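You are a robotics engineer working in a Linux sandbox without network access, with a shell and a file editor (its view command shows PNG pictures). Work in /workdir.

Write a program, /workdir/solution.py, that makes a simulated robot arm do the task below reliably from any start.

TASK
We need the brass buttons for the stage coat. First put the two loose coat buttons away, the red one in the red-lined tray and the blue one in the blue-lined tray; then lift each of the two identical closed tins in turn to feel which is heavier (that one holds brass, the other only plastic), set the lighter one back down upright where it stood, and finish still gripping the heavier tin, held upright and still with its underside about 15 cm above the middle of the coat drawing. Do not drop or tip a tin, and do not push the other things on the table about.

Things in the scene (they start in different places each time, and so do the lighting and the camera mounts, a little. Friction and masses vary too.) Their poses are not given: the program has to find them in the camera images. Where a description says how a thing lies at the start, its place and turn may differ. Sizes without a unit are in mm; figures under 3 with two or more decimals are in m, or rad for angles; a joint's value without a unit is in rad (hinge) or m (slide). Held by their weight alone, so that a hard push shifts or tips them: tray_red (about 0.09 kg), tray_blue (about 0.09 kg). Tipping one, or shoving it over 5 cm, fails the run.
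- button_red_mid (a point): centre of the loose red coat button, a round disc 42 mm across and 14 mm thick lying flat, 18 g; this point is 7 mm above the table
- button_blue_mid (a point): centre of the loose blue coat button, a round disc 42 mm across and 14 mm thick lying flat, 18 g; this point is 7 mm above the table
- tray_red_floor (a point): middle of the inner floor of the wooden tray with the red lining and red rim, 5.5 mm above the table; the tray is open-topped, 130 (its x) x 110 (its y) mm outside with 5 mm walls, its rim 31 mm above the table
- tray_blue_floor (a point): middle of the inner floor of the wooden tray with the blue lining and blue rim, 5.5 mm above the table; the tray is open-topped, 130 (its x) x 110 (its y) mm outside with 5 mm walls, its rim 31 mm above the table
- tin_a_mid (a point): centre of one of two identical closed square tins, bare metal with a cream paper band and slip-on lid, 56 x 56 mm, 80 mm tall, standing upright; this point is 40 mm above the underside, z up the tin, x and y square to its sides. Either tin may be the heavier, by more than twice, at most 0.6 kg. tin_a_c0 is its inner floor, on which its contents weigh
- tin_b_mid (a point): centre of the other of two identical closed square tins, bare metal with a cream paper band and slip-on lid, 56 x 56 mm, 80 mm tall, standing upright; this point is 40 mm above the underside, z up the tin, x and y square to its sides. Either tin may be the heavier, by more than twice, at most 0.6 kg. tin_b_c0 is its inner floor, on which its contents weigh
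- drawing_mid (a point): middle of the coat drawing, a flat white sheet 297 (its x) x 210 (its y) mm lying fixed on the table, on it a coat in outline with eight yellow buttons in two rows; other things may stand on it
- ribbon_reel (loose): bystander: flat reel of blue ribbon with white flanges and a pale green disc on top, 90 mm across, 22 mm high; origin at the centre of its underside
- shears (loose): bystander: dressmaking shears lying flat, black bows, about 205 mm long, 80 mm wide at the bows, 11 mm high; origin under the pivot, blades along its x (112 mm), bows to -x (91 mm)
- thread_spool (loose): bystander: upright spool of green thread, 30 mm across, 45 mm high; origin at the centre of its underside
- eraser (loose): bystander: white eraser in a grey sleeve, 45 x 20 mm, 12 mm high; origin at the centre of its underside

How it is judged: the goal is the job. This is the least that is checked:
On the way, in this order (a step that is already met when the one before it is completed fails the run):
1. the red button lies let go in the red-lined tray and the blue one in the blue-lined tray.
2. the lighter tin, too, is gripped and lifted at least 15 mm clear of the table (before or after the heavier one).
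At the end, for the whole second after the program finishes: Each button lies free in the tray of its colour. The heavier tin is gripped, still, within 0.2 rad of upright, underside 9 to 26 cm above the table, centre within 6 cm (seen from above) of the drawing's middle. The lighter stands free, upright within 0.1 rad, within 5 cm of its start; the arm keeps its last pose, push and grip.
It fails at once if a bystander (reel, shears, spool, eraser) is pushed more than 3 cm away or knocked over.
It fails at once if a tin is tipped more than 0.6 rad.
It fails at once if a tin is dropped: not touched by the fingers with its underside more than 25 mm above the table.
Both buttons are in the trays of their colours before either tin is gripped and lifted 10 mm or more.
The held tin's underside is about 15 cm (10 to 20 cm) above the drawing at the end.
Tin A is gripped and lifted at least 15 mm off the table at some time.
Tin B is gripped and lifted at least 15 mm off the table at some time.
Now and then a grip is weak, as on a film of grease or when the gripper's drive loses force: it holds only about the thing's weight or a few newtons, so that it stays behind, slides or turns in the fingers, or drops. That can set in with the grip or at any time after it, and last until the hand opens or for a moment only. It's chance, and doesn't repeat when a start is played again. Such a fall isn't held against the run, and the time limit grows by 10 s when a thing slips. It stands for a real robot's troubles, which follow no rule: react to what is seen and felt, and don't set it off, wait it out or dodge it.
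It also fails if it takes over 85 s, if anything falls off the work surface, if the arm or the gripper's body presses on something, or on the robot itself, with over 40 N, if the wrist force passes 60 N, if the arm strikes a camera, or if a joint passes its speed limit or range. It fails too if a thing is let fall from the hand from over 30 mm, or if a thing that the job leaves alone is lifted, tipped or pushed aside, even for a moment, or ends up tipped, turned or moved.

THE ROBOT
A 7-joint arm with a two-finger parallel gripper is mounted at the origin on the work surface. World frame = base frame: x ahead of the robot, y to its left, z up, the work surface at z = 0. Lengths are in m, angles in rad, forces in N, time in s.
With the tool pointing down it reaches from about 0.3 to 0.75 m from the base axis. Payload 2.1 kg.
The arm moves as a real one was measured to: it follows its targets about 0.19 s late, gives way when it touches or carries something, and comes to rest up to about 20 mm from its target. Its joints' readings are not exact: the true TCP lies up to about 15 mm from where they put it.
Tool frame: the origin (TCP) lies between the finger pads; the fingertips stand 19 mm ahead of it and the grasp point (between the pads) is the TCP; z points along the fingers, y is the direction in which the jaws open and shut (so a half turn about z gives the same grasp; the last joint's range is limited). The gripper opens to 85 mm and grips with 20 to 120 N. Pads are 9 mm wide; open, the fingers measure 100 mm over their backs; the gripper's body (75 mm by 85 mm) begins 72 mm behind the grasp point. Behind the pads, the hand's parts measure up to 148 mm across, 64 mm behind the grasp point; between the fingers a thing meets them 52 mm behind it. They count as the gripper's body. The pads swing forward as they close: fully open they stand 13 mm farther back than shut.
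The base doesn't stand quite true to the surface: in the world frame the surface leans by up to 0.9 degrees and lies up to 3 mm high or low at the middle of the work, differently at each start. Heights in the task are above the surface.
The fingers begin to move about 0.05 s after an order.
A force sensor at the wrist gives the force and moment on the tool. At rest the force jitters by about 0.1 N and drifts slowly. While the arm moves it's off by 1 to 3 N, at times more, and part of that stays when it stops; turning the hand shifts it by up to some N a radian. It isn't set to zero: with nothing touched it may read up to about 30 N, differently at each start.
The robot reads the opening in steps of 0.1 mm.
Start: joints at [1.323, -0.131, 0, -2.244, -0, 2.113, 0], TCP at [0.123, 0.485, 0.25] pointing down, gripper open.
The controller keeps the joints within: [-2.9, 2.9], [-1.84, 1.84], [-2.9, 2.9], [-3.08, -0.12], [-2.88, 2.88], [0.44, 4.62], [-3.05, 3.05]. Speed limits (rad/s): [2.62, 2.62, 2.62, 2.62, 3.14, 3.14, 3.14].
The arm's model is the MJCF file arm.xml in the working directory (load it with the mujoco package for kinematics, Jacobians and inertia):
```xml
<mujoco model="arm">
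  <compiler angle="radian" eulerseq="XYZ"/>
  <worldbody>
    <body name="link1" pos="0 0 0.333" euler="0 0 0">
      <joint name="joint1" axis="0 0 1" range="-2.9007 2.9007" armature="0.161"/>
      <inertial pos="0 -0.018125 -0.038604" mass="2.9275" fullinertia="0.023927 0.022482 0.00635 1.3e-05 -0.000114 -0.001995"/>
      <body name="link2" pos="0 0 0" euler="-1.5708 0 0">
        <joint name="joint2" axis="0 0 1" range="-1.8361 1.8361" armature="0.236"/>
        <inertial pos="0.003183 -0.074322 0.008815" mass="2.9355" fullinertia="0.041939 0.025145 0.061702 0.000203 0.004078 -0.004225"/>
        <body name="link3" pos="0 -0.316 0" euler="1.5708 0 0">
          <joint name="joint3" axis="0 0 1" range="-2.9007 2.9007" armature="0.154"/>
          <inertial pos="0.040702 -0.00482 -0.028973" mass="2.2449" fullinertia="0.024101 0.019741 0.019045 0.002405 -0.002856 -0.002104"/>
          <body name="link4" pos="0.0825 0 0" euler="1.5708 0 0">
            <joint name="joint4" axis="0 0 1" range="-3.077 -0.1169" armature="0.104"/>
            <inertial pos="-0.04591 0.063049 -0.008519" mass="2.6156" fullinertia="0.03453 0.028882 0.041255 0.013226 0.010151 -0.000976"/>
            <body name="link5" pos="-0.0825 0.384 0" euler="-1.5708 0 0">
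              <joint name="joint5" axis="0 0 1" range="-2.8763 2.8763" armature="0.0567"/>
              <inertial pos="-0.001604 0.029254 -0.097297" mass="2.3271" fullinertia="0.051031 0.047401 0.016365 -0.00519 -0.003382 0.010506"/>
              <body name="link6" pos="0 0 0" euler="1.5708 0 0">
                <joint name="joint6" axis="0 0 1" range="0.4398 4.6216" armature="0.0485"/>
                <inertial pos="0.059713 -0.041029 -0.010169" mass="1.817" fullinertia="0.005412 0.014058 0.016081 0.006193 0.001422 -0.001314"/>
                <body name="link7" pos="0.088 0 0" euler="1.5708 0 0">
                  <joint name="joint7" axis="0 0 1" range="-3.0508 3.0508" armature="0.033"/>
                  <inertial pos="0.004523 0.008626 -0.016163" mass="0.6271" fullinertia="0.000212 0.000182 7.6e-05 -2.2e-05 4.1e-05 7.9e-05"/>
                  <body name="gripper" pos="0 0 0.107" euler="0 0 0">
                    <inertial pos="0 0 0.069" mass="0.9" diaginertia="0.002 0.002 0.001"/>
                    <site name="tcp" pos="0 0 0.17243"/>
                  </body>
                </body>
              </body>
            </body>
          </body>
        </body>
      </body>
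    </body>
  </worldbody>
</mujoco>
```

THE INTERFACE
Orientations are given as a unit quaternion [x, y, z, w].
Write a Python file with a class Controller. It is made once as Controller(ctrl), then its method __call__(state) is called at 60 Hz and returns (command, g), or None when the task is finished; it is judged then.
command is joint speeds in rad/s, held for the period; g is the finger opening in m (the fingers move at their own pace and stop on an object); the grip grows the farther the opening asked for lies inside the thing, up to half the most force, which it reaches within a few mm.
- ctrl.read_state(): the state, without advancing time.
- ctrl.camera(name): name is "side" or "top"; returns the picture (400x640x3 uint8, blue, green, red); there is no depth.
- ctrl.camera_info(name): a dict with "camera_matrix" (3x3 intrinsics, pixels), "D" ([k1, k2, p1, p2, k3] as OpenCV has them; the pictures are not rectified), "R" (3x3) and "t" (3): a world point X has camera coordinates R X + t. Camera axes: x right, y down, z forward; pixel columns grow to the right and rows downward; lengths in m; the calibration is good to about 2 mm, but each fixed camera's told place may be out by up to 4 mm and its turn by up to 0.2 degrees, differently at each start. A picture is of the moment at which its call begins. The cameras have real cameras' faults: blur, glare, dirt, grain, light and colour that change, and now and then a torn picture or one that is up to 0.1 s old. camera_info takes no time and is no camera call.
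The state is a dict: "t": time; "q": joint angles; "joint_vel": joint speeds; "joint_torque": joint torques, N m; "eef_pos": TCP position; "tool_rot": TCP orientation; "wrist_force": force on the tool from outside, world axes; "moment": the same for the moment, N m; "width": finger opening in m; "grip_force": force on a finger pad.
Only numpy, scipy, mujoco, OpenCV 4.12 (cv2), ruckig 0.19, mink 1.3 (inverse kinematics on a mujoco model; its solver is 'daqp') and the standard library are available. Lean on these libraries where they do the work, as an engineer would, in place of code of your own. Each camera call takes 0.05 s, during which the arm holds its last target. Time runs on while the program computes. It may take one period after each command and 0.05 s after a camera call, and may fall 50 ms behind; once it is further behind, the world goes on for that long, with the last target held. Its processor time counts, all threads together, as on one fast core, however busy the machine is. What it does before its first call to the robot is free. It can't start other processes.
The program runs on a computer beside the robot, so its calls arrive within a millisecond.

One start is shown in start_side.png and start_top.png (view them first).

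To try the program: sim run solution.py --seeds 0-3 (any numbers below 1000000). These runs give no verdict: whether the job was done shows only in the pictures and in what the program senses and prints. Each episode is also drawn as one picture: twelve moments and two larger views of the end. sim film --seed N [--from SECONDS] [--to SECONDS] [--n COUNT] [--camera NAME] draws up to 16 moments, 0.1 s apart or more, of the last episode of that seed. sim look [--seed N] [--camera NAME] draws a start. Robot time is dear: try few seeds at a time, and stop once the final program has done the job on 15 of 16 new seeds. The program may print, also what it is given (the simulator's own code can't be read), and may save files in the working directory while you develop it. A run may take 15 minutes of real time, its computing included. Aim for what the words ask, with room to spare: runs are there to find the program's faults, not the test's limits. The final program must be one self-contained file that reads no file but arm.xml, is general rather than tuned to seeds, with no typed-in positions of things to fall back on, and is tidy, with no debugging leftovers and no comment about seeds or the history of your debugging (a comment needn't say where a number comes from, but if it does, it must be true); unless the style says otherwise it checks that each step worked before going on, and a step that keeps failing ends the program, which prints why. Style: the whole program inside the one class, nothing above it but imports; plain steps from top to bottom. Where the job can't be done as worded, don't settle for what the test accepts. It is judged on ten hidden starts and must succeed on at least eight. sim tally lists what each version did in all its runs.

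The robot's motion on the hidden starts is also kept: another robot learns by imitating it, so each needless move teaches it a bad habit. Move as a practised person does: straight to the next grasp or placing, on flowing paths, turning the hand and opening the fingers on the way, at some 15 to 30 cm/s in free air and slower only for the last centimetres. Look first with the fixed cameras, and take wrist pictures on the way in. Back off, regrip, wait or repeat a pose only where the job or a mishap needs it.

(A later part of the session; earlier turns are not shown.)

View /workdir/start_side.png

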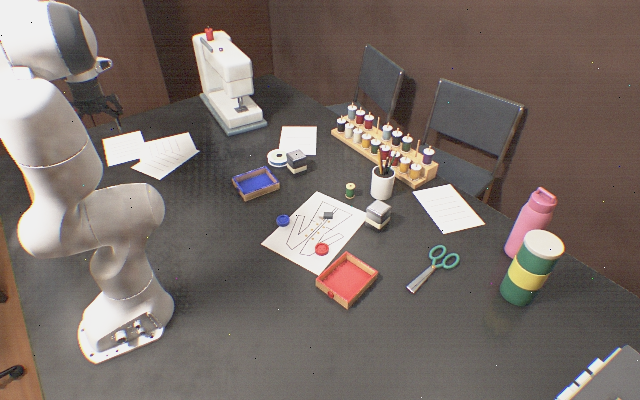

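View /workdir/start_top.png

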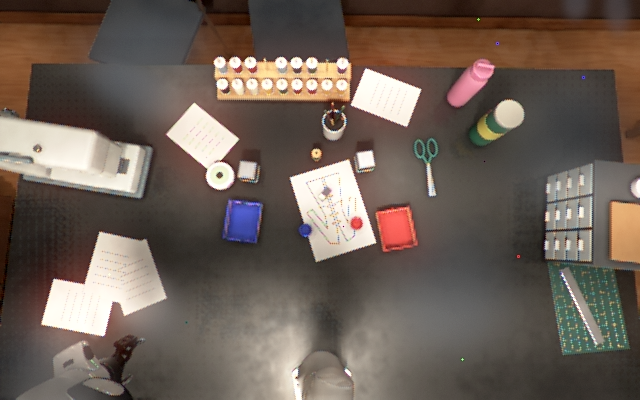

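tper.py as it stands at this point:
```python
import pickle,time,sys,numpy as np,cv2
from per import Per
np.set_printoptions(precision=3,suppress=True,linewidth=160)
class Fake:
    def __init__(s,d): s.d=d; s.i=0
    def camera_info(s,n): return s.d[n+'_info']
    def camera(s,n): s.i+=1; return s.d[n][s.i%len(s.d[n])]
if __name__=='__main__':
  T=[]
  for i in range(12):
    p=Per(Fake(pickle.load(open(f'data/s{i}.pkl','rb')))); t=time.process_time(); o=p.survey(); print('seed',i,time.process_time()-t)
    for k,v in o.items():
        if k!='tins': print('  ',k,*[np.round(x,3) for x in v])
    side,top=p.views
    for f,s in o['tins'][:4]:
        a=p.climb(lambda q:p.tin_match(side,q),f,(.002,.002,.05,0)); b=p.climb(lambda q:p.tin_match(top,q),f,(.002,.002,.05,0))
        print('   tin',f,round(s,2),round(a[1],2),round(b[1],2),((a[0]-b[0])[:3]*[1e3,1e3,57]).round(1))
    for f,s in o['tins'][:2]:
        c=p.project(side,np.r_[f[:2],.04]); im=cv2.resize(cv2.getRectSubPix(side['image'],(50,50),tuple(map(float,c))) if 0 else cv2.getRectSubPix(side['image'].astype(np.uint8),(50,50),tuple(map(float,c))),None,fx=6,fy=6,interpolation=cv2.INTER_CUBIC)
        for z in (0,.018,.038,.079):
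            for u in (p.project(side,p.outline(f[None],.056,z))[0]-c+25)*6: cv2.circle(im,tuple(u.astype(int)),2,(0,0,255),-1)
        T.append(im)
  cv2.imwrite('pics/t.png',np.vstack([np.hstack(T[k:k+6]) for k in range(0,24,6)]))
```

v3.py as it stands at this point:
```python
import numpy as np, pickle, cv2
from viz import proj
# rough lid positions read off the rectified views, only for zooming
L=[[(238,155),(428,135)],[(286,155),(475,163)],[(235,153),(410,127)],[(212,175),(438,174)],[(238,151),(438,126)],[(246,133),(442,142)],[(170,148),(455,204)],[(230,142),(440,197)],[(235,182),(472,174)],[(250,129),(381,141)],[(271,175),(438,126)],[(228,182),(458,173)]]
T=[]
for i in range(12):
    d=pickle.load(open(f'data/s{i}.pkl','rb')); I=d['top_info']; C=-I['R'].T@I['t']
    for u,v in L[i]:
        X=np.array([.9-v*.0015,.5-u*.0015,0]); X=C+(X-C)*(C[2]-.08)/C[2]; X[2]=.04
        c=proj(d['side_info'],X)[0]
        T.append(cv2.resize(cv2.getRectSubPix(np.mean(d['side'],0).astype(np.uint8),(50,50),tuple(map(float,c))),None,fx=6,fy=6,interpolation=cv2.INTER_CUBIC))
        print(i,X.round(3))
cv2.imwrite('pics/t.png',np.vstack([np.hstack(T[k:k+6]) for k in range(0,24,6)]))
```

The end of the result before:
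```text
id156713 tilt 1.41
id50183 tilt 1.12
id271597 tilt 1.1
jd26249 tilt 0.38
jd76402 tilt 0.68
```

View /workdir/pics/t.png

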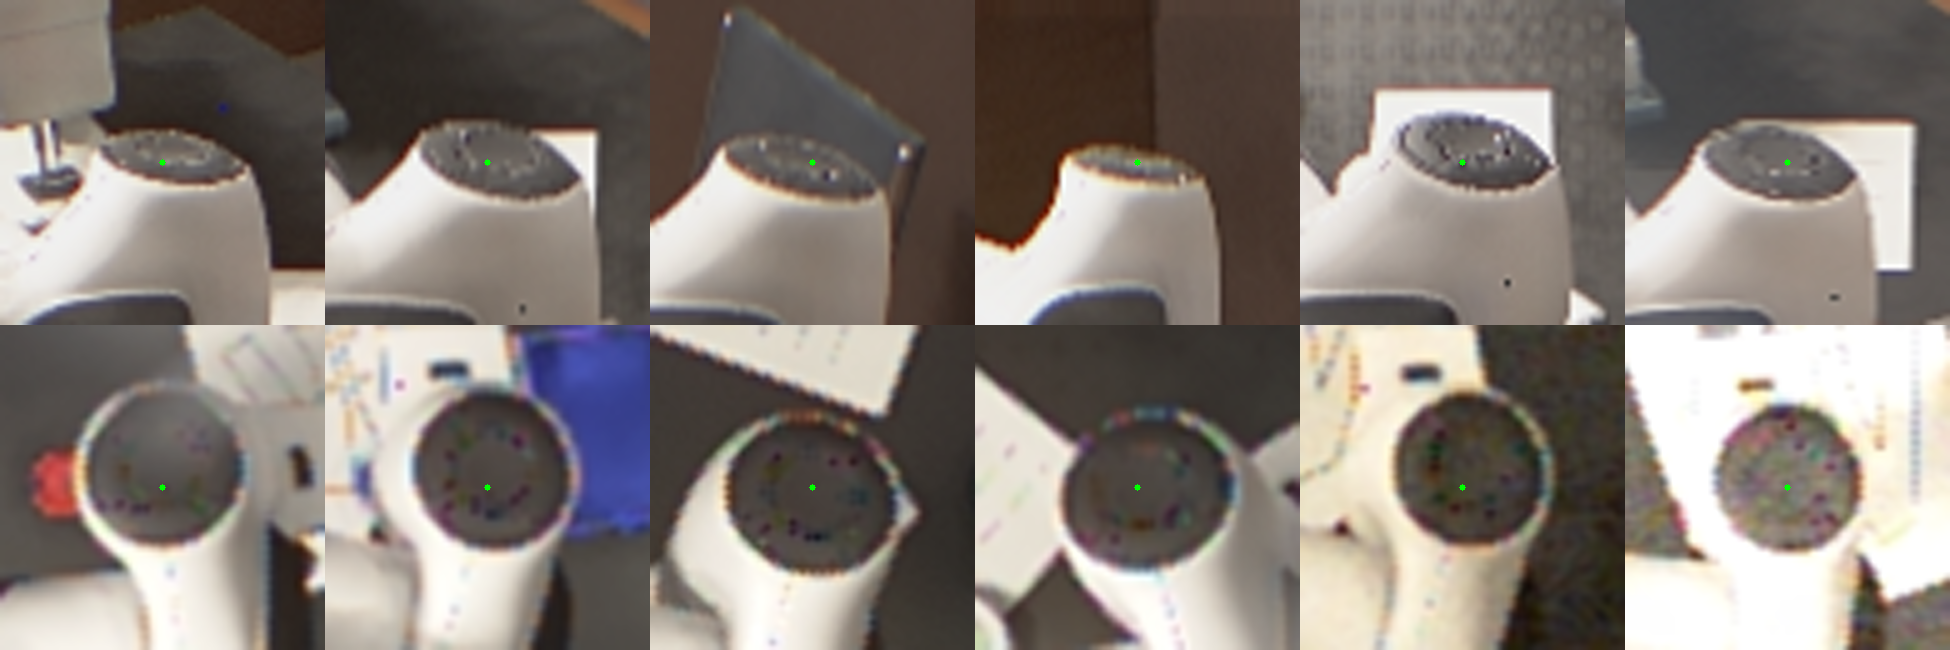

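```bash
cd /workdir; cat > solution.py <<'E'
import itertools

import cv2
import mink
import mujoco
import numpy as np
import ruckig


class Controller:
    """Puts the buttons in their trays, weighs the tins and holds the heavier over the drawing.

    Places are given as the cameras see them, with the table at z = 0. `self.offset` is what must be
    added to the arm's own reading of the TCP to get there; it is measured by sight and by touch.
    The steps are generators that yield one command per control period.
    """

    DT = 1 / 60
    TRIES = 4

    # The things on the table
    BUTTON_R, BUTTON_H = 0.021, 0.014
    TIN_W, TIN_H, TIN_BAND = 0.056, 0.080, (0.020, 0.041)
    TRAY, TRAY_H, TRAY_FLOOR = (0.130, 0.110), 0.031, 0.0055
    SHEET = (0.297, 0.210)
    AREA, CELL = (0.25, 0.80, -0.50, 0.50), 0.003  # the part of the table that is searched, and how finely

    # Grips and heights
    BUTTON_OPENING, FULL_OPENING = 0.070, 0.085
    TIN_GRIP_Z, WEIGH_LIFT, SHOW_HEIGHT = 0.052, 0.026, 0.150

    # Speeds, and the per-joint lag, inertia and friction that the servo makes up for
    ACROSS_SPEED, RISE_SPEED, FEEL_SPEED = 0.27, 0.20, 0.03
    LAG = np.array([0.187, 0.210, 0.190, 0.225, 0.190, 0.185, 0.195])
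    INERTIA = np.array([0.019, 0.027, 0.020, 0.024, 0.015, 0.016, 0.014])
    FRICTION = np.array([0.009, 0.018, 0.008, 0.016, 0.010, 0.022, 0.020])

    def __init__(self, ctrl):
        cv2.setNumThreads(1)
        self.ctrl = ctrl
        model = mujoco.MjModel.from_xml_path("arm.xml")
        self.arm = mink.Configuration(model)
        self.hand_task = mink.FrameTask("tcp", "site", position_cost=1.0, orientation_cost=0.5)
        self.elbow_task = mink.PostureTask(model, cost=[0, 0, 0.5, 0, 0, 0, 0])
        self.elbow_task.set_target(np.zeros(7))
        self.cameras = {name: self.make_camera(ctrl.camera_info(name)) for name in ("side", "top")}
        self.state = None
        self.steps = self.job()

    def __call__(self, state):
        self.state = state
        try:
            return next(self.steps, None)
        except RuntimeError as problem:
            print(f"Stopped at {state['t']:.1f} s: {problem}")
            return None

    # ------------------------------------------------------------------ the job

    def job(self):
        self.start_servo()
        self.survey()

        for colour in self.button_order():
            yield from self.put_away(colour)

        first, second = sorted(self.tins, key=lambda tin: np.linalg.norm(tin["xy"] - self.position()[:2]))
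        yield from self.weigh(first)
        yield from self.weigh(second, keep_if_over=first["weight"])
        heavier = max(self.tins, key=lambda tin: tin["weight"])

        yield from self.show(heavier)
        print(f"Done: the tins weigh {first['weight']:.1f} N and {second['weight']:.1f} N; holding the heavier.")

    def button_order(self):
        def route(order):
            stops = [self.position()] + [place[c] for c in order for place in (self.buttons, self.trays)]
            return sum(np.linalg.norm(a[:2] - b[:2]) for a, b in itertools.pairwise(stops))
        return min(("red", "blue"), ("blue", "red"), key=route)

    def put_away(self, colour):
        for _ in range(self.TRIES):
            if (yield from self.pick_button(colour)) and (yield from self.place_button(colour)):
                return
            print(f"The {colour} button is not in the fingers; looking for it.")
            if not (yield from self.find_button_again(colour)):
                return
        raise RuntimeError(f"could not get the {colour} button into its tray")

    def pick_button(self, colour):
        xy = self.buttons[colour]
        yaw = self.choose_yaw(xy, np.radians(np.arange(-90, 91, 10)), own_radius=0.030, reach=0.045)
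        touch_z = self.tips_ahead(self.BUTTON_OPENING)
        if self.sighting is None:
            yield from self.travel(xy, yaw, 0.060, opening=self.BUTTON_OPENING)
            yield from self.wait(0.1)
            self.locate_hand()
            self.aim_across(xy, yaw)
            yield from self.lower_to(touch_z + 0.010, self.FEEL_SPEED)
        else:
            yield from self.travel(xy, yaw, touch_z + 0.008, self.FEEL_SPEED, self.BUTTON_OPENING)
        if not (yield from self.feel_down(touch_z - 0.020)):
            raise RuntimeError("did not feel the table where it was seen")
        if self.position()[2] > touch_z + 0.011:
            return False
        self.learn_height(touch_z)
        self.aim_across(xy, yaw)
        self.aim_height(self.tips_ahead(2 * self.BUTTON_R) + 0.002)
        yield from self.wait(0.1)
        return (yield from self.close_on(2 * self.BUTTON_R, 0.008))

    def place_button(self, colour):
        rest_z = self.position()[2] + self.TRAY_FLOOR
        if not (yield from self.travel(self.trays[colour][:2], self.yaw, rest_z + 0.012, self.FEEL_SPEED)):
            return False
        landed = yield from self.feel_down(rest_z - 0.020)
        if self.lost_grip():
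            return False
        if not landed:
            raise RuntimeError(f"did not feel the floor of the {colour} tray")
        yield from self.let_go(2 * self.BUTTON_R + 0.014)
        return True

    def find_button_again(self, colour):
        """Returns False if the button has come to lie in its own tray."""
        self.held, self.opening = None, self.BUTTON_OPENING
        for _ in self.TRIES * [0]:
            yield from self.lower_to(0.16)
            yield from self.wait(0.2)
            views = [self.look("side")]
            xy = self.find_button(views, colour)
            if xy is not None:
                self.buttons[colour] = xy
                return True
        raise RuntimeError(f"cannot see the {colour} button")

    def weigh(self, tin, keep_if_over=np.inf):
        """Lifts the tin and puts it back, unless it proves clearly the heavier one."""
        for _ in range(self.TRIES):
            if (yield from self.grip_tin(tin)):
                grip_z = self.position()[2]
                yield from self.lower_to(grip_z + self.WEIGH_LIFT)
                yield from self.wait(0.15)
                tin["weight"] = self.tare - (yield from self.mean_force(0.3))
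                top_z = self.position()[2]
                if not self.lost_grip() and tin["weight"] > 1.4 * keep_if_over + 0.3:
                    return
                hung_free = yield from self.set_down(grip_z, tin["weight"])
                if hung_free and top_z - self.rest_z > 0.018:
                    return
            print("The tin did not come up cleanly; gripping it again.")
            yield from self.find_tin_again(tin)
        raise RuntimeError("could not lift a tin")

    def grip_tin(self, tin):
        yaw = self.choose_yaw(tin["xy"], tin["yaw"] + np.arange(-2, 3) * np.pi / 2, own_radius=0.055, reach=0.075)
        if not (yield from self.travel(tin["xy"], yaw, self.TIN_GRIP_Z, opening=self.FULL_OPENING)):
            return False
        self.tare = yield from self.mean_force(0.15)
        return (yield from self.close_on(self.TIN_W, 0.008))

    def set_down(self, grip_z, weight):
        self.aim_height(grip_z + 0.005, self.FEEL_SPEED)
        landed = yield from self.feel_down(grip_z - 0.010, 1.5)
        held, self.rest_z = not self.lost_grip(), self.position()[2]
        yield from self.let_go(self.FULL_OPENING)
        return landed and held

    def find_tin_again(self, tin):
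        self.held, self.opening = None, self.FULL_OPENING
        yield from self.wait(0.3)

    def show(self, tin):
        for _ in range(self.TRIES):
            if self.held or (yield from self.grip_tin(tin)):
                if (yield from self.travel(self.sheet[:2], self.yaw, self.TIN_GRIP_Z + self.SHOW_HEIGHT)):
                    yield from self.wait(0.3)
                    weight = self.tare - (yield from self.mean_force(0.3))
                    if not self.lost_grip():
                        return
            raise RuntimeError("lost the tin")
        raise RuntimeError("could not hold the heavier tin over the drawing")

    # ------------------------------------------------------------------ the hand

    @staticmethod
    def tips_ahead(width):
        """How far the fingertips stand ahead of the TCP; they swing on links about 57 mm long."""
        return 0.019 - 0.0567 + np.sqrt(0.057 ** 2 - (width / 2 - 0.0057) ** 2)

    def close_on(self, width, tolerance):
        """Closes gently until the fingers stop; True if they stop on something of this width."""
        widths = []
        for _ in range(round(1.5 / self.DT)):
            self.opening = max(self.opening - 0.10 * self.DT, width - 0.020)
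            yield self.servo()
            widths.append(self.state["width"])
            if len(widths) > 6 and widths[-6] - widths[-1] < 0.0003 and self.opening < widths[-1] - 0.012:
                break
        self.held = widths[-1] if abs(widths[-1] - width) < tolerance else None
        return self.held is not None

    def let_go(self, opening):
        self.held, self.opening = None, opening
        for _ in range(round(1.0 / self.DT)):
            yield self.servo()
            if self.state["width"] > opening - 0.006:
                return
        raise RuntimeError("the fingers do not open")

    def lost_grip(self):
        return self.held is not None and self.state["width"] < self.held - 0.010

    def choose_yaw(self, xy, options, own_radius, reach):
        """The jaw direction that keeps the fingers farthest from other things, turning the wrist little."""
        away = self.grid(self.CELL, 0)[..., :2] - xy
        distance = np.linalg.norm(away, axis=-1)
        near = (distance > own_radius) & (distance < reach + 0.04)
        away, clutter = away[near], self.clutter[near].copy()
        for tin in self.tins:
            if np.linalg.norm(tin["xy"] - xy) > self.TIN_W:
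                clutter[np.linalg.norm(away + xy - tin["xy"], axis=1) < 0.07] = 3
        bearing = np.arctan2(xy[1], xy[0])

        def cost(yaw):
            along = abs(away @ [-np.sin(yaw), np.cos(yaw)])
            gap = np.hypot(np.maximum(along - reach, 0), away @ [np.cos(yaw), np.sin(yaw)])
            crowding = clutter @ np.clip(1 - gap / 0.035, 0, 1) ** 2
            return crowding / 10 + (yaw - bearing) ** 2 + 0.3 * (yaw - self.yaw) ** 2
        return min(options, key=cost)

    # ------------------------------------------------------------------ moving

    def start_servo(self):
        self.offset, self.sighting = np.zeros(3), None
        self.held, self.opening = None, self.FULL_OPENING
        self.sent, self.trim = np.array(self.state["q"], float), np.zeros(7)
        self.speed, self.lead = np.zeros(7), np.zeros(7)
        self.forces = [self.state["wrist_force"][2]]
        self.arm.update(self.sent)
        pose = self.arm.get_transform_frame_to_world("tcp", "site").as_matrix()
        self.yaw = np.arctan2(pose[1, 0], pose[0, 0])
        self.across = self.make_profile([*pose[:2, 3], self.yaw], [self.ACROSS_SPEED] * 2 + [1.3], [0.7, 0.7, 3], [3.5, 3.5, 15])
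        self.height = self.make_profile([pose[2, 3]], [self.RISE_SPEED], [0.7], [4.0])

    def make_profile(self, start, speed, acceleration, jerk):
        plan = ruckig.InputParameter(len(start))
        plan.current_position = plan.target_position = start
        plan.max_velocity, plan.max_acceleration, plan.max_jerk = speed, acceleration, jerk
        plan.synchronization = ruckig.Synchronization.Phase
        return {"otg": ruckig.Ruckig(len(start), self.DT), "plan": plan, "out": ruckig.OutputParameter(len(start)), "left": 0.0}

    def position(self):
        return self.state["eef_pos"] + self.offset

    def planned_z(self):
        return self.height["plan"].current_position[0] + self.offset[2]

    def aim_across(self, xy, yaw):
        plan, self.yaw = self.across["plan"], yaw
        goal = xy - self.offset[:2]
        way = abs(goal - plan.current_position[:2]) + 1e-6
        plan.max_velocity = [self.ACROSS_SPEED * way.max() / np.linalg.norm(way)] * 2 + [plan.max_velocity[2]]
        plan.target_position, self.across["left"] = [*goal, yaw], np.inf

    def aim_height(self, z, end_speed=0.0, top_speed=RISE_SPEED):
        plan = self.height["plan"]
        plan.target_position, plan.target_velocity = [z - self.offset[2]], [-end_speed]
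        plan.max_velocity, self.height["left"] = [top_speed], np.inf

    def servo(self):
        """One period: advance the planned path and send the joint speeds that keep the arm on it."""
        for profile in (self.across, self.height):
            out = profile["out"]
            profile["otg"].update(profile["plan"], out)
            out.pass_to_input(profile["plan"])
            profile["left"] = out.trajectory.duration - out.time
        (x, y, yaw), (z,) = self.across["plan"].current_position, self.height["plan"].current_position
        self.hand_task.set_target(mink.SE3(np.array([0, np.cos(yaw / 2), np.sin(yaw / 2), 0, x, y, z])))
        error, speed_error = self.arm.q - self.state["q"], self.speed - self.state["joint_vel"]
        speed = mink.solve_ik(self.arm, [self.hand_task, self.elbow_task], self.DT, "daqp", damping=1e-6)
        self.arm.integrate_inplace(speed, self.DT)

        lead = self.INERTIA * (speed - self.speed) / self.DT + self.FRICTION * np.tanh(speed / 0.03)
        self.lead += 0.4 * (lead - self.lead)
        self.trim = np.clip(self.trim + 3.5 * error * self.DT, -0.15, 0.15)
        target = self.arm.q + self.LAG * speed + self.lead + self.trim + 1.3 * error + 0.05 * speed_error
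        command = np.clip((target - self.sent) / self.DT, -2.0, 2.0)
        self.sent, self.speed = self.sent + command * self.DT, speed
        self.forces = self.forces[-59:] + [self.state["wrist_force"][2]]
        return command, self.opening

    def wait(self, seconds):
        for _ in range(round(seconds / self.DT)):
            yield self.servo()

    def mean_force(self, seconds):
        yield from self.wait(seconds)
        return np.mean(self.forces[-round(seconds / self.DT):])

    def run_until(self, done):
        """Follows the plan; False if the held thing is lost or the hand runs into something from above."""
        level = np.median(self.forces)
        while not done():
            yield self.servo()
            if self.lost_grip() or np.mean(self.forces[-3:]) > level + 10:
                self.halt()
                return False
        return True

    def halt(self):
        plan = self.across["plan"]
        stop = np.add(plan.current_position, 0.3 * np.array(plan.current_velocity))
        self.aim_across(stop[:2] + self.offset[:2], stop[2])
        self.aim_height(self.position()[2] + 0.002)

    def lower_to(self, z, end_speed=0.0):
        self.aim_height(z, end_speed)
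        return (yield from self.run_until(lambda: self.height["left"] <= self.DT))

    def clear_height(self, a, b, margin):
        """The TCP height at which hand and load pass over all that stands near the line from a to b."""
        line = np.linspace(a, b, 30)
        near_tin = any(np.linalg.norm(line - tin["xy"], axis=1).min() < 0.12 for tin in self.tins)
        hanging = self.TIN_GRIP_Z if self.held and self.held > 0.05 else 0.019
        return (self.TIN_H if near_tin else self.TRAY_H) + hanging + margin

    def travel(self, xy, yaw, z, end_speed=0.0, opening=None):
        """Goes up, across and down to z in one curve, setting the fingers on the way."""
        here = self.position()[:2]
        if np.linalg.norm(xy - here) > 0.012:
            cruise = max(self.clear_height(here, xy, 0.030), z)
            leave, enter = self.clear_height(here, here, 0.005), self.clear_height(xy, xy, 0.008)
            self.aim_height(cruise, top_speed=self.RISE_SPEED if cruise > self.planned_z() else 0.11)
            rising = self.height["plan"]
            if not (yield from self.run_until(lambda: self.planned_z() + 0.15 * rising.current_velocity[0] > leave)):
                return False
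            self.aim_across(xy, yaw)
            self.opening = opening or self.opening
            if not (yield from self.run_until(
                    lambda: self.across["left"] < 0.2 + max(self.planned_z() - enter, 0) / self.RISE_SPEED)):
                return False
        else:
            self.aim_across(xy, yaw)
            self.opening = opening or self.opening
        self.aim_height(z, end_speed)
        return (yield from self.run_until(lambda: self.height["left"] <= self.DT and (end_speed or self.across["left"] <= 0)))

    def feel_down(self, lowest, push=3.0):
        """Sinks slowly until something bears the hand; False if nothing does down to `lowest`."""
        level = np.median(self.forces[-20:])
        self.aim_height(lowest, top_speed=self.FEEL_SPEED)
        while self.height["left"] > 0:
            yield self.servo()
            if np.mean(self.forces[-2:]) > level + push:
                self.aim_height(self.position()[2])
                return True
        return False

    # ------------------------------------------------------------------ where the hand really is

    def locate_hand(self):
        """Matches the gripper's outline in the side picture and the wrist's dark cap in the top one."""
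        side, top = self.look("side"), self.look("top")
        state = self.ctrl.read_state()
        tcp, turn = state["eef_pos"], mink.SO3(np.roll(state["tool_rot"], 1)).as_matrix()
        body = tcp - 0.08 * turn[:, 2]
        shift, quality = self.match_gripper(side, tcp, turn, state["width"], body)
        if quality < 0.12:
            raise RuntimeError("cannot see the gripper")
        rate = (self.project(side, body + 0.01 * np.eye(3)) - self.project(side, body)) / 0.01

        cap = tcp - 0.346 * turn[:, 2]
        ring = self.circle(np.zeros((1, 3)), 1.0)

        def darkness(moves):
            inner, outer = (self.sample(top["light"], self.project(top, (cap + moves)[:, None] + r * ring)) for r in (0.0295, 0.0355))
            return np.tanh((outer - inner) / 0.4).mean(1)
        move, cap_quality = self.climb(darkness, (0, 0, 0), (0.003, 0.003, 0), 8)
        outward = np.r_[tcp[:2], 0] / np.linalg.norm(tcp[:2])
        self.cap = move, cap_quality, shift, quality
        move = move - 0.008 * outward

        self.sighting = [(rate[:, 0] / 0.4, shift[0] / 0.4), (rate[:, 1] / 0.4, shift[1] / 0.4)]
        self.sighting += [(axis / 0.008, 0.0) for axis in np.eye(3)]
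        if cap_quality > 0.4:
            self.sighting += [(axis / 0.004, axis @ move / 0.004) for axis in np.eye(3)[:2]]
        self.solve_offset(self.sighting)

    def learn_height(self, true_z):
        rise = true_z - self.state["eef_pos"][2]
        if self.sighting:
            self.solve_offset(self.sighting + [(np.array([0, 0, 1]) / 0.001, rise / 0.001)])
            self.sighting = []
        self.offset[2] = rise

    def solve_offset(self, equations):
        rows, values = zip(*equations)
        self.offset = np.linalg.lstsq(np.array(rows), np.array(values), rcond=None)[0]

    def match_gripper(self, view, tcp, turn, width, centre):
        """The shift in pixels between the gripper as seen and as drawn from the joints, and how well it fits."""
        def bar(a, b, half_y, half_x):
            return [(sx * half_x, y + sy * half_y, z) for y, z in (a, b) for sx in (-1, 1) for sy in (-1, 1)]

        def drum(radius, z0, z1):
            return self.circle(np.array([[0, 0, z0], [0, 0, z1]]), radius).reshape(-1, 3)

        # The hand as convex blocks in the tool frame, in mm
        y, z = 500 * width, 1000 * self.tips_ahead(width) - 6
        finger = [bar((60, z - 105), (y + 24, z - 55), 6, 9), bar((9, -97), (y - 1, z - 64), 4, 17),
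                  bar((y + 14, z - 59), (y + 14, z - 54), 14, 12), bar((y + 4.5, z - 60), (y + 4.5, z - 11), 3.5, 4),
                  bar((y + 2, z - 20), (y + 2, z + 6), 2, 4.5)]
        black = [drum(37.5, -172, -126), bar((0, -130), (0, -71), 35, 10), *finger, *(np.array(f) * [1, -1, 1] for f in finger)]
        white_wrist = drum(40, -230, -175)

        half, reach = 48, 10
        middle = np.round(self.project(view, centre))
        drawing = np.full((8 * half, 8 * half), 255, np.uint8)
        for block, shade in [(b, 0) for b in black] + [(white_wrist, 255)]:
            pixels = (self.project(view, tcp + np.array(block) @ turn.T / 1000) - middle + half + 0.5) * 4 - 0.5
            cv2.fillConvexPoly(drawing, cv2.convexHull(np.round(pixels).astype(np.int32)), shade)
        drawing = cv2.resize(drawing, None, fx=0.25, fy=0.25, interpolation=cv2.INTER_AREA).astype(np.float32) / 255
        template = cv2.merge(self.slopes(cv2.GaussianBlur(drawing, (0, 0), 0.5)))

        size = 2 * (half + reach)
        patch = cv2.getRectSubPix(view["grey"], (size, size), tuple(float(c) - 0.5 for c in middle))
        seen = cv2.merge(self.slopes(patch))
        power = (seen ** 2).sum(2)
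        seen /= np.sqrt(cv2.dilate(power, np.ones((3, 3))) + view["noise"])[..., None]
        fit = cv2.matchTemplate(seen, template, cv2.TM_CCORR) / np.linalg.norm(template, axis=2).sum()
        _, quality, _, spot = cv2.minMaxLoc(cv2.resize(fit, None, fx=5, fy=5, interpolation=cv2.INTER_CUBIC))
        return (np.array(spot) - 2) / 5 - reach, quality

    # ------------------------------------------------------------------ finding the things

    def survey(self):
        for _ in range(self.TRIES):
            views = self.look("side", 4), self.look("top", 4)
            missing = self.find_things(*views)
            if not missing:
                return
        raise RuntimeError(f"cannot find {missing}")

    def find_things(self, side, top):
        """Fills in the places of all things; returns the name of one that was not found, if any."""
        views = side, top
        sheet, _ = self.find_patch(self.plan(views, "light", 0, 1.0), self.SHEET, 0.02)
        self.sheet, quality = self.climb(lambda p: self.outline_match(side, self.rectangle(p, self.SHEET, 0), 20).mean(1),
                                         sheet, (0.003, 0.003, 0.02), 5)
        if quality < 0.25:
            return "the drawing"

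        # Shift the top camera so that it sees the drawing where the side camera does
        def agreement(shifts):
            fit = self.outline_match(top, self.rectangle(self.sheet + shifts, self.SHEET, 0), 20).mean(1)
            return fit - 0.05 * (shifts ** 2).sum(1) / 0.01 ** 2
        shift, _ = self.climb(agreement, (0, 0, 0), (0.002, 0.002, 0), 8)
        self.cameras["top"]["P"][:, 3] += self.cameras["top"]["P"][:, :3] @ shift

        self.trays, self.buttons = {}, {}
        for colour in ("red", "blue"):
            tray, contrast = self.find_patch(self.plan(views, colour, 0.02, 0.5), self.TRAY, 0.02)
            if contrast < 0.08:
                return f"the {colour} tray"

            def rim(poses):
                corners = self.rectangle(poses, np.subtract(self.TRAY, 0.002), self.TRAY_H)
                return sum(self.outline_match(view, corners, 10).mean(1) for view in views)
            fits = [self.climb(rim, tray + [0, 0, turn], (0.003, 0.003, 0.04)) for turn in (0, np.pi / 2)]
            self.trays[colour] = max(fits, key=lambda fit: fit[1])[0]
        cells = self.grid(self.CELL, 0)
        in_trays = self.in_tray(cells, "red", 0.012) | self.in_tray(cells, "blue", 0.012)
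        for colour in ("red", "blue"):
            self.buttons[colour] = self.find_button(views, colour)
            if self.buttons[colour] is None:
                return f"the {colour} button"

        self.tins = self.find_tins(views)
        if len(self.tins) < 2:
            return "both tins"

        # Small things show as blots that differ from their surroundings
        grey = np.clip(128 + 60 * self.plan([top], "light", 0.01, 2.0), 0, 255).astype(np.uint8)
        blots = cv2.absdiff(cv2.medianBlur(grey, 5), cv2.medianBlur(grey, 31))
        self.clutter = np.maximum(np.clip((blots - 10.0) / 20, 0, 1), in_trays)
        return None

    def in_tray(self, points, colour, margin):
        x, y, yaw = self.trays[colour]
        dx, dy = points[..., 0] - x, points[..., 1] - y
        return ((abs(dx * np.cos(yaw) + dy * np.sin(yaw)) < self.TRAY[0] / 2 + margin)
                & (abs(dy * np.cos(yaw) - dx * np.sin(yaw)) < self.TRAY[1] / 2 + margin))

    def find_button(self, views, colour):
        outside = ~self.in_tray(self.grid(self.CELL, 0), colour, 0.012)
        spot, contrast = self.find_patch(self.plan(views, colour, 0.01, 0.5), (self.BUTTON_R,), 0.012, outside)
        spot, quality = self.climb(lambda p: self.button_match(views, p), spot, (0.002, 0.002, 0), 4)
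        return spot[:2] if contrast > 0.08 and quality > 0.25 else None

    def button_match(self, views, spots, floor=0.0):
        score = 0
        for view in views:
            top = self.circle(np.c_[spots[:, :2], np.full(len(spots), floor + self.BUTTON_H)], self.BUTTON_R)
            near = self.facing(view, top)
            foot = top - [0, 0, 0.9 * self.BUTTON_H]
            score += (self.outline_match(view, top, 1) * (1 - near) + self.outline_match(view, foot, 1) * near).mean(1)
        return score / len(views)

    def find_tins(self, views):
        spots = self.grid(0.006, 0).reshape(-1, 3)
        spots = spots[(abs(np.linalg.norm(spots, axis=1) - 0.53) < 0.25)
                      & ~self.in_tray(spots, "red", 0.02) & ~self.in_tray(spots, "blue", 0.02)]
        poses = np.vstack([np.c_[spots + [0, 0, yaw], spots[:, 2]] for yaw in np.arange(7) * np.pi / 14])
        lids = self.rectangle(poses, self.TIN_W, self.TIN_H)
        poses = poses[np.argsort(-sum(self.outline_match(view, lids, 3).sum(1) for view in views))[:3000]]

        def score(p):
            return np.average([self.tin_match(view, p) for view in views], axis=0, weights=(0.7, 0.3)[:len(views)])
        values, fits = score(poses), []
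        for _ in range(6):
            best = poses[values.argmax()]
            fits.append(self.climb(score, best, (0.002, 0.002, 0.07, 0)))
            values[np.linalg.norm(poses[:, :2] - best[:2], axis=1) < 0.02] = -np.inf
        tins = []
        for pose, quality in sorted(fits, key=lambda fit: -fit[1]):
            if quality > 0.3 and all(np.linalg.norm(pose[:2] - tin["xy"]) > self.TIN_W for tin in tins):
                tins.append({"xy": pose[:2], "yaw": pose[2], "quality": quality})
        return tins[:2]

    def tin_match(self, view, poses):
        """How well lid, walls and cream band fit the picture, for poses (x, y, yaw, height of the underside)."""
        def level(z):
            return self.rectangle(poses, self.TIN_W, poses[:, 3:] + z)

        def cream(z):
            a = level(z)
            return sum(self.sample(view["cream"], self.project(view, a + (np.roll(a, -1, 1) - a) * f)) for f in (0.25, 0.5, 0.75)) / 3
        lid, foot = level(self.TIN_H - 0.001), level(0)
        lid_fit = self.outline_match(view, lid).sum(1)
        if view["name"] == "top":
            return lid_fit / 4
        shown = self.facing(view, foot)
        posts = self.edge_match(view, foot, lid) * np.maximum(shown, np.roll(shown, 1, 1))
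        walls = 0.4 * self.outline_match(view, foot) + sum(self.outline_match(view, level(z)) for z in self.TIN_BAND)
        walls += 1.5 * np.tanh((cream(np.mean(self.TIN_BAND)) - np.maximum(cream(0.055), cream(0.008))) / 0.1)
        return (lid_fit + 0.5 * posts.sum(1) + 1.5 * (walls * shown).sum(1) / shown.sum(1)) / 11

    def find_patch(self, plan, size, border, allowed=True):
        """The pose of the rectangle (length, width) or disc (radius,) that stands out most in a plan."""
        half = int((np.linalg.norm(size) / len(size) + 1.5 * border) / self.CELL)
        x, y = np.mgrid[-half:half + 1, -half:half + 1] * self.CELL
        fits = []
        for yaw in np.radians(np.arange(-90, 90, 7.5)) if len(size) == 2 else [0.0]:
            u, v = x * np.cos(yaw) + y * np.sin(yaw), y * np.cos(yaw) - x * np.sin(yaw)
            beyond = np.maximum(abs(u) - size[0] / 2, abs(v) - size[1] / 2) if len(size) == 2 else np.hypot(x, y) - size[0]
            inside, around = (beyond <= 0) & (beyond > -3 * border), (beyond > 0) & (beyond < border)
            contrast = cv2.filter2D(plan, -1, inside / inside.sum() - around / around.sum()) * allowed
            i, j = np.unravel_index(contrast.argmax(), contrast.shape)
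            fits.append((np.array([self.AREA[0] + i * self.CELL, self.AREA[2] + j * self.CELL, yaw]), contrast[i, j]))
        return max(fits, key=lambda fit: fit[1])

    # ------------------------------------------------------------------ pictures and geometry

    @staticmethod
    def make_camera(info):
        K, D, R, t = (np.asarray(info[key], float) for key in ("camera_matrix", "D", "R", "t"))
        return {"P": K @ np.c_[R, t], "eye": -R.T @ t, "maps": cv2.initUndistortRectifyMap(K, D, None, K, (640, 400), cv2.CV_32FC1)}

    def look(self, name, count=3):
        """An undistorted picture as layers of edges and colours; of several shots each pixel's extremes are left out."""
        shots = np.array([self.ctrl.camera(name) for _ in range(count)])
        image = (shots.sum(0, dtype=np.float32) - shots.min(0) - shots.max(0)) / (count - 2)
        image = cv2.remap(image, *self.cameras[name]["maps"], cv2.INTER_CUBIC).clip(0, 255)
        b, g, r = cv2.split(image)
        grey = cv2.GaussianBlur((b + 2 * g + r) / 4, (0, 0), 0.6)
        slopes = [self.slopes(layer) for layer in (grey, cv2.GaussianBlur(r - g, (0, 0), 1), cv2.GaussianBlur(g - b, (0, 0), 1))]
        xx, yy, xy = (sum(slope[i] * slope[j] for slope in slopes) for i, j in ((0, 0), (1, 1), (0, 1)))
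        noise = 4 + 6 * np.median((xx + yy)[::4, ::4])
        scale = np.sqrt((xx + yy + noise) * (cv2.dilate(xx + yy, np.ones((3, 3))) + noise))
        b, g, r = (layer - np.median(layer[100:300:4, 200:450:4])
                   for layer in cv2.split(np.log(cv2.GaussianBlur(image, (0, 0), 0.7) + 15)))
        return {"name": name, "grey": grey, "noise": noise, "edges": cv2.merge([(xx - yy) / scale, 2 * xy / scale]),
                "light": g, "red": r - np.maximum(g, b), "blue": b - np.maximum(g, r), "cream": (r + g) / 2 - b}

    @staticmethod
    def slopes(layer):
        return [cv2.Scharr(layer, -1, dx, 1 - dx, scale=1 / 32) for dx in (1, 0)]

    def project(self, view, points):
        P = self.cameras[view["name"]]["P"].astype(np.float32)
        rays = points.astype(np.float32).reshape(-1, 3) @ P[:, :3].T + P[:, 3]
        return (rays[:, :2] / rays[:, 2:]).reshape(*points.shape[:-1], 2)

    @staticmethod
    def sample(layer, pixels):
        flat = pixels.astype(np.float32).reshape(-1, 2)
        rows = np.pad(flat, ((0, -len(flat) % 512), (0, 0))).reshape(-1, 512, 2)
        values = cv2.remap(layer, rows, None, cv2.INTER_LINEAR, borderMode=cv2.BORDER_REPLICATE)
        return values.reshape(-1, *layer.shape[2:])[:len(flat)].reshape(pixels.shape[:-1] + layer.shape[2:])

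    def grid(self, cell, z):
        x, y = np.mgrid[self.AREA[0]:self.AREA[1]:cell, self.AREA[2]:self.AREA[3]:cell]
        return np.dstack([x, y, np.full_like(x, z)])

    def plan(self, views, layer, z, limit):
        """A layer of the pictures laid out on the level z, as if seen from straight above."""
        cells = self.grid(self.CELL, z)
        return sum(self.sample(view[layer], self.project(view, cells)).clip(-limit, limit) for view in views) / len(views)

    def edge_match(self, view, a, b, count=5):
        """How clearly the picture has an edge along each line from a to b, from -1 to 1."""
        start = self.project(view, a)
        run = self.project(view, b) - start
        edge = sum(self.sample(view["edges"], start + run * ((i + 1) / (count + 1))) for i in range(count)) / count
        dx, dy = run[..., 0], run[..., 1]
        return (edge[..., 0] * (dy * dy - dx * dx) - edge[..., 1] * 2 * dx * dy) / (dx * dx + dy * dy + 1e-6)

    def outline_match(self, view, corners, count=5):
        return self.edge_match(view, corners, np.roll(corners, -1, 1), count)

    def facing(self, view, corners):
        """How well the camera sees the upright wall along each side of an outline, from 0 to 1."""
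        after = np.roll(corners, -1, 1)
        run, ray = after - corners, self.cameras[view["name"]]["eye"] - (after + corners) / 2
        cosine = (run[..., 1] * ray[..., 0] - run[..., 0] * ray[..., 1]) / np.linalg.norm(run, axis=-1) / np.linalg.norm(ray, axis=-1)
        return np.clip(cosine / 0.35, 0, 1)

    @staticmethod
    def rectangle(poses, size, z):
        u, v = np.array([[1, -1, -1, 1], [1, 1, -1, -1]]) * np.reshape(size, (-1, 1)) / 2
        x, y, cos, sin = poses[:, :1], poses[:, 1:2], np.cos(poses[:, 2:3]), np.sin(poses[:, 2:3])
        return np.stack([x + cos * u - sin * v, y + sin * u + cos * v, np.broadcast_to(z, (len(poses), 4))], -1)

    @staticmethod
    def circle(centres, radius):
        angles = np.linspace(0, 2 * np.pi, 24, endpoint=False)
        return centres[:, None] + radius * np.c_[np.cos(angles), np.sin(angles), 0 * angles]

    @staticmethod
    def climb(score, start, steps, reach=3):
        """Maximises a score on ever finer grids around the start."""
        best, steps = np.array(start, float), np.array(steps)
        for _ in range(3):
            spans = [np.arange(-reach, reach + 1) * step if step else [0.0] for step in steps]
            trials = best + np.stack(np.meshgrid(*spans), -1).reshape(-1, len(best))
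            values = score(trials)
            best, steps, reach = trials[values.argmax()], steps / 2.5, 2
        return best, values.max()
E
cat > tail.txt <<'E'


import pickle, inspect
Base = Controller
class Tap:
    def __init__(s,c,o): s.c=c; s.o=o
    def camera(s,n):
        im=s.c.camera(n); s.o.pics.append((s.o.state['t'],n,im)); return im
    def __getattr__(s,k): return getattr(s.c,k)
class Controller(Base):
    def __init__(s,ctrl):
        s.pics=[]; s.log=[]; s.ev=[]; np.set_printoptions(precision=1,suppress=True,linewidth=200)
        Base.__init__(s,Tap(ctrl,s))
    def say(s,*a): print('%.2f'%s.state['t'],*a)
    def err(s): return (s.state['eef_pos']-np.r_[s.across['plan'].current_position[:2],s.height['plan'].current_position])*1e3
    def survey(s):
        Base.survey(s); s.say('survey',round(s.ctrl.read_state()['t'],2),'tins',[(t['xy']*1e3,round(t['yaw']*57.3),round(float(t['quality']),2)) for t in s.tins],'key',s.key())
    def key(s): return int(abs(s.ctrl.camera_info('top')['t'][0])*1e7)
    def locate_hand(s):
        Base.locate_hand(s); c=getattr(s,'cap',None); s.say('hand',s.offset*1e3, c and ('cap',c[0]*1e3,round(float(c[1]),2),c[2],round(c[3],2)),'at',s.state['eef_pos']*1e3)
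    def learn_height(s,z):
        Base.learn_height(s,z); s.say('touch offset',s.offset*1e3,'err',s.err())
    def close_on(s,*a):
        e=s.err(); f=s.state['wrist_force']; p=s.position()
        r=yield from Base.close_on(s,*a); s.say('close',r,'w %.1f gf %.0f'%(s.state['width']*1e3,s.state['grip_force']),'yaw %.2f'%s.yaw,'err',e,s.err(),'dF',s.state['wrist_force']-f); return r
    def feel_down(s,*a,**k):
        t=s.state['t']; r=yield from Base.feel_down(s,*a,**k); s.say('feel',r,'%.2fs z %.1f'%(s.state['t']-t,s.position()[2]*1e3),'w %.1f gf %.0f'%(s.state['width']*1e3,s.state['grip_force'])); return r
    def __call__(s,st):
        r=Base.__call__(s,st)
        g=s.steps; names=[]
        while g is not None and hasattr(g,'gi_code'): names.append(g.gi_code.co_name); g=g.gi_yieldfrom
        if r is not None: s.log.append(dict(st,cmd=r[0],g=r[1],err=s.err(),pos=s.position(),step='/'.join(dict.fromkeys(names[1:]))))
        if r is None:
            s.say('end',s.position()*1e3,'sheet',s.sheet[:2]*1e3,'F',round(getattr(s,'tare',0)-st['wrist_force'][2],1))
            fin={n:[s.ctrl.c.camera(n)] for n in('side','top')}
            pickle.dump(dict(log=s.log,pics=s.pics,fin=fin,info={n:s.ctrl.camera_info(n) for n in('side','top')}),open('/workdir/data/r%d.pkl'%s.key(),'wb'))
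        return r
E
cat > tsol.py <<'E'
import pickle,time,numpy as np,cv2
from solution import Controller
from tper import Fake
np.set_printoptions(precision=3,suppress=True,linewidth=160)
T=[]
for i in range(12):
    d=pickle.load(open(f'data/s{i}.pkl','rb')); c=Controller(Fake(d)); c.state=d['state']; c.start_servo(); t=time.process_time(); c.survey(); t=time.process_time()-t
    print(i,round(t,2),c.trays,[(t['xy'],round(t['yaw'],2),round(t['quality'],2)) for t in c.tins])
    v=c.look('top'); c.CELL=.0015; im=cv2.cvtColor(c.plan([v],'grey',.02,255).astype(np.uint8),8); c.CELL=.003
    im[...,2]=np.maximum(im[...,2]*.6,cv2.resize(c.clutter,im.shape[1::-1])*255); im[...,:2]=im[...,:2]*.6
    px=lambda p:(int((p[1]+.5)/.0015),int((p[0]-.25)/.0015)); c.yaw=.3
    for xy,o,a,b in [(b,np.radians(np.arange(-90,91,10)),.03,.045) for b in c.buttons.values()]+[(t['xy'],t['yaw']+np.arange(-2,3)*np.pi/2,.055,.075) for t in c.tins]:
        y=c.choose_yaw(xy,o,a,b); u=np.array([-np.sin(y),np.cos(y)])*b; cv2.line(im,px(xy-u),px(xy+u),(0,255,0),2)
    for p in c.trays.values(): cv2.polylines(im,[np.array([px(q) for q in c.rectangle(p[None],c.TRAY,0)[0]])],1,(255,255,0))
    T.append(im[::-1,::-1])
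cv2.imwrite('pics/t.png',np.vstack([np.hstack(T[k:k+3]) for k in range(0,12,3)]))
E
python tsol.py
```

View /workdir/pics/t.png

```text
0 1.59 {'red': array([ 0.447,  0.319, -0.289]), 'blue': array([ 0.46 , -0.224,  0.115])} [(array([0.647, 0.135]), np.float64(1.25), np.float64(0.64)), (array([ 0.672, -0.14 ]), np.float64(0.21), np.float64(0.62))]
1 1.63 {'red': array([ 0.399, -0.282,  0.262]), 'blue': array([ 0.465,  0.313, -0.086])} [(array([ 0.636, -0.212]), np.float64(0.24), np.float64(0.73)), (array([0.649, 0.057]), np.float64(0.49), np.float64(0.6))]
2 1.74 {'red': array([ 0.374,  0.272, -0.228]), 'blue': array([ 0.49 , -0.346, -0.268])} [(array([0.654, 0.145]), np.float64(0.0), np.float64(0.77)), (array([ 0.687, -0.105]), np.float64(0.04), np.float64(0.7))]
3 1.69 {'red': array([ 0.378, -0.354,  0.04 ]), 'blue': array([ 0.355,  0.263, -0.201])} [(array([ 0.622, -0.153]), np.float64(0.37), np.float64(0.73)), (array([0.619, 0.171]), np.float64(1.19), np.float64(0.67))]
4 1.72 {'red': array([ 0.511,  0.33 , -0.255]), 'blue': array([ 0.454, -0.367, -0.187])} [(array([ 0.692, -0.148]), np.float64(0.0), np.float64(0.71)), (array([0.654, 0.136]), np.float64(0.23), np.float64(0.55))]
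5 1.68 {'red': array([ 0.455, -0.33 , -0.131]), 'blue': array([ 0.522,  0.39 , -0.265])} [(array([0.68 , 0.128]), np.float64(0.2), np.float64(0.73)), (array([ 0.667, -0.156]), np.float64(0.1), np.float64(0.65))]
6 1.8 {'red': array([0.48 , 0.294, 1.48 ]), 'blue': array([ 0.523, -0.348, -0.091])} [(array([ 0.586, -0.169]), np.float64(0.08), np.float64(0.74)), (array([0.666, 0.235]), np.float64(0.31), np.float64(0.68))]
7 1.73 {'red': array([ 0.43 , -0.322,  2.977]), 'blue': array([0.492, 0.368, 0.206])} [(array([0.668, 0.152]), np.float64(1.15), np.float64(0.63)), (array([ 0.59 , -0.144]), np.float64(0.93), np.float64(0.46))]
8 1.65 {'red': array([0.436, 0.401, 0.158]), 'blue': array([ 0.447, -0.344, -0.067])} [(array([ 0.622, -0.204]), np.float64(0.24), np.float64(0.76)), (array([0.612, 0.135]), np.float64(0.94), np.float64(0.72))]
9 1.55 {'red': array([ 0.493, -0.26 ,  0.158]), 'blue': array([0.502, 0.304, 0.249])} [(array([0.674, 0.121]), np.float64(1.37), np.float64(0.65)), (array([ 0.657, -0.07 ]), np.float64(0.52), np.float64(0.58))]
10 1.67 {'red': array([ 0.424,  0.305, -0.222]), 'blue': array([ 0.409, -0.334,  0.204])} [(array([0.624, 0.096]), np.float64(0.04), np.float64(0.76)), (array([ 0.69 , -0.144]), np.float64(1.35), np.float64(0.71))]
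11 1.69 {'red': array([ 0.381,  0.26 , -0.255]), 'blue': array([ 0.466, -0.305,  2.931])} [(array([0.618, 0.152]), np.float64(-0.05), np.float64(0.6)), (array([ 0.627, -0.176]), np.float64(0.58), np.float64(0.47))]
```

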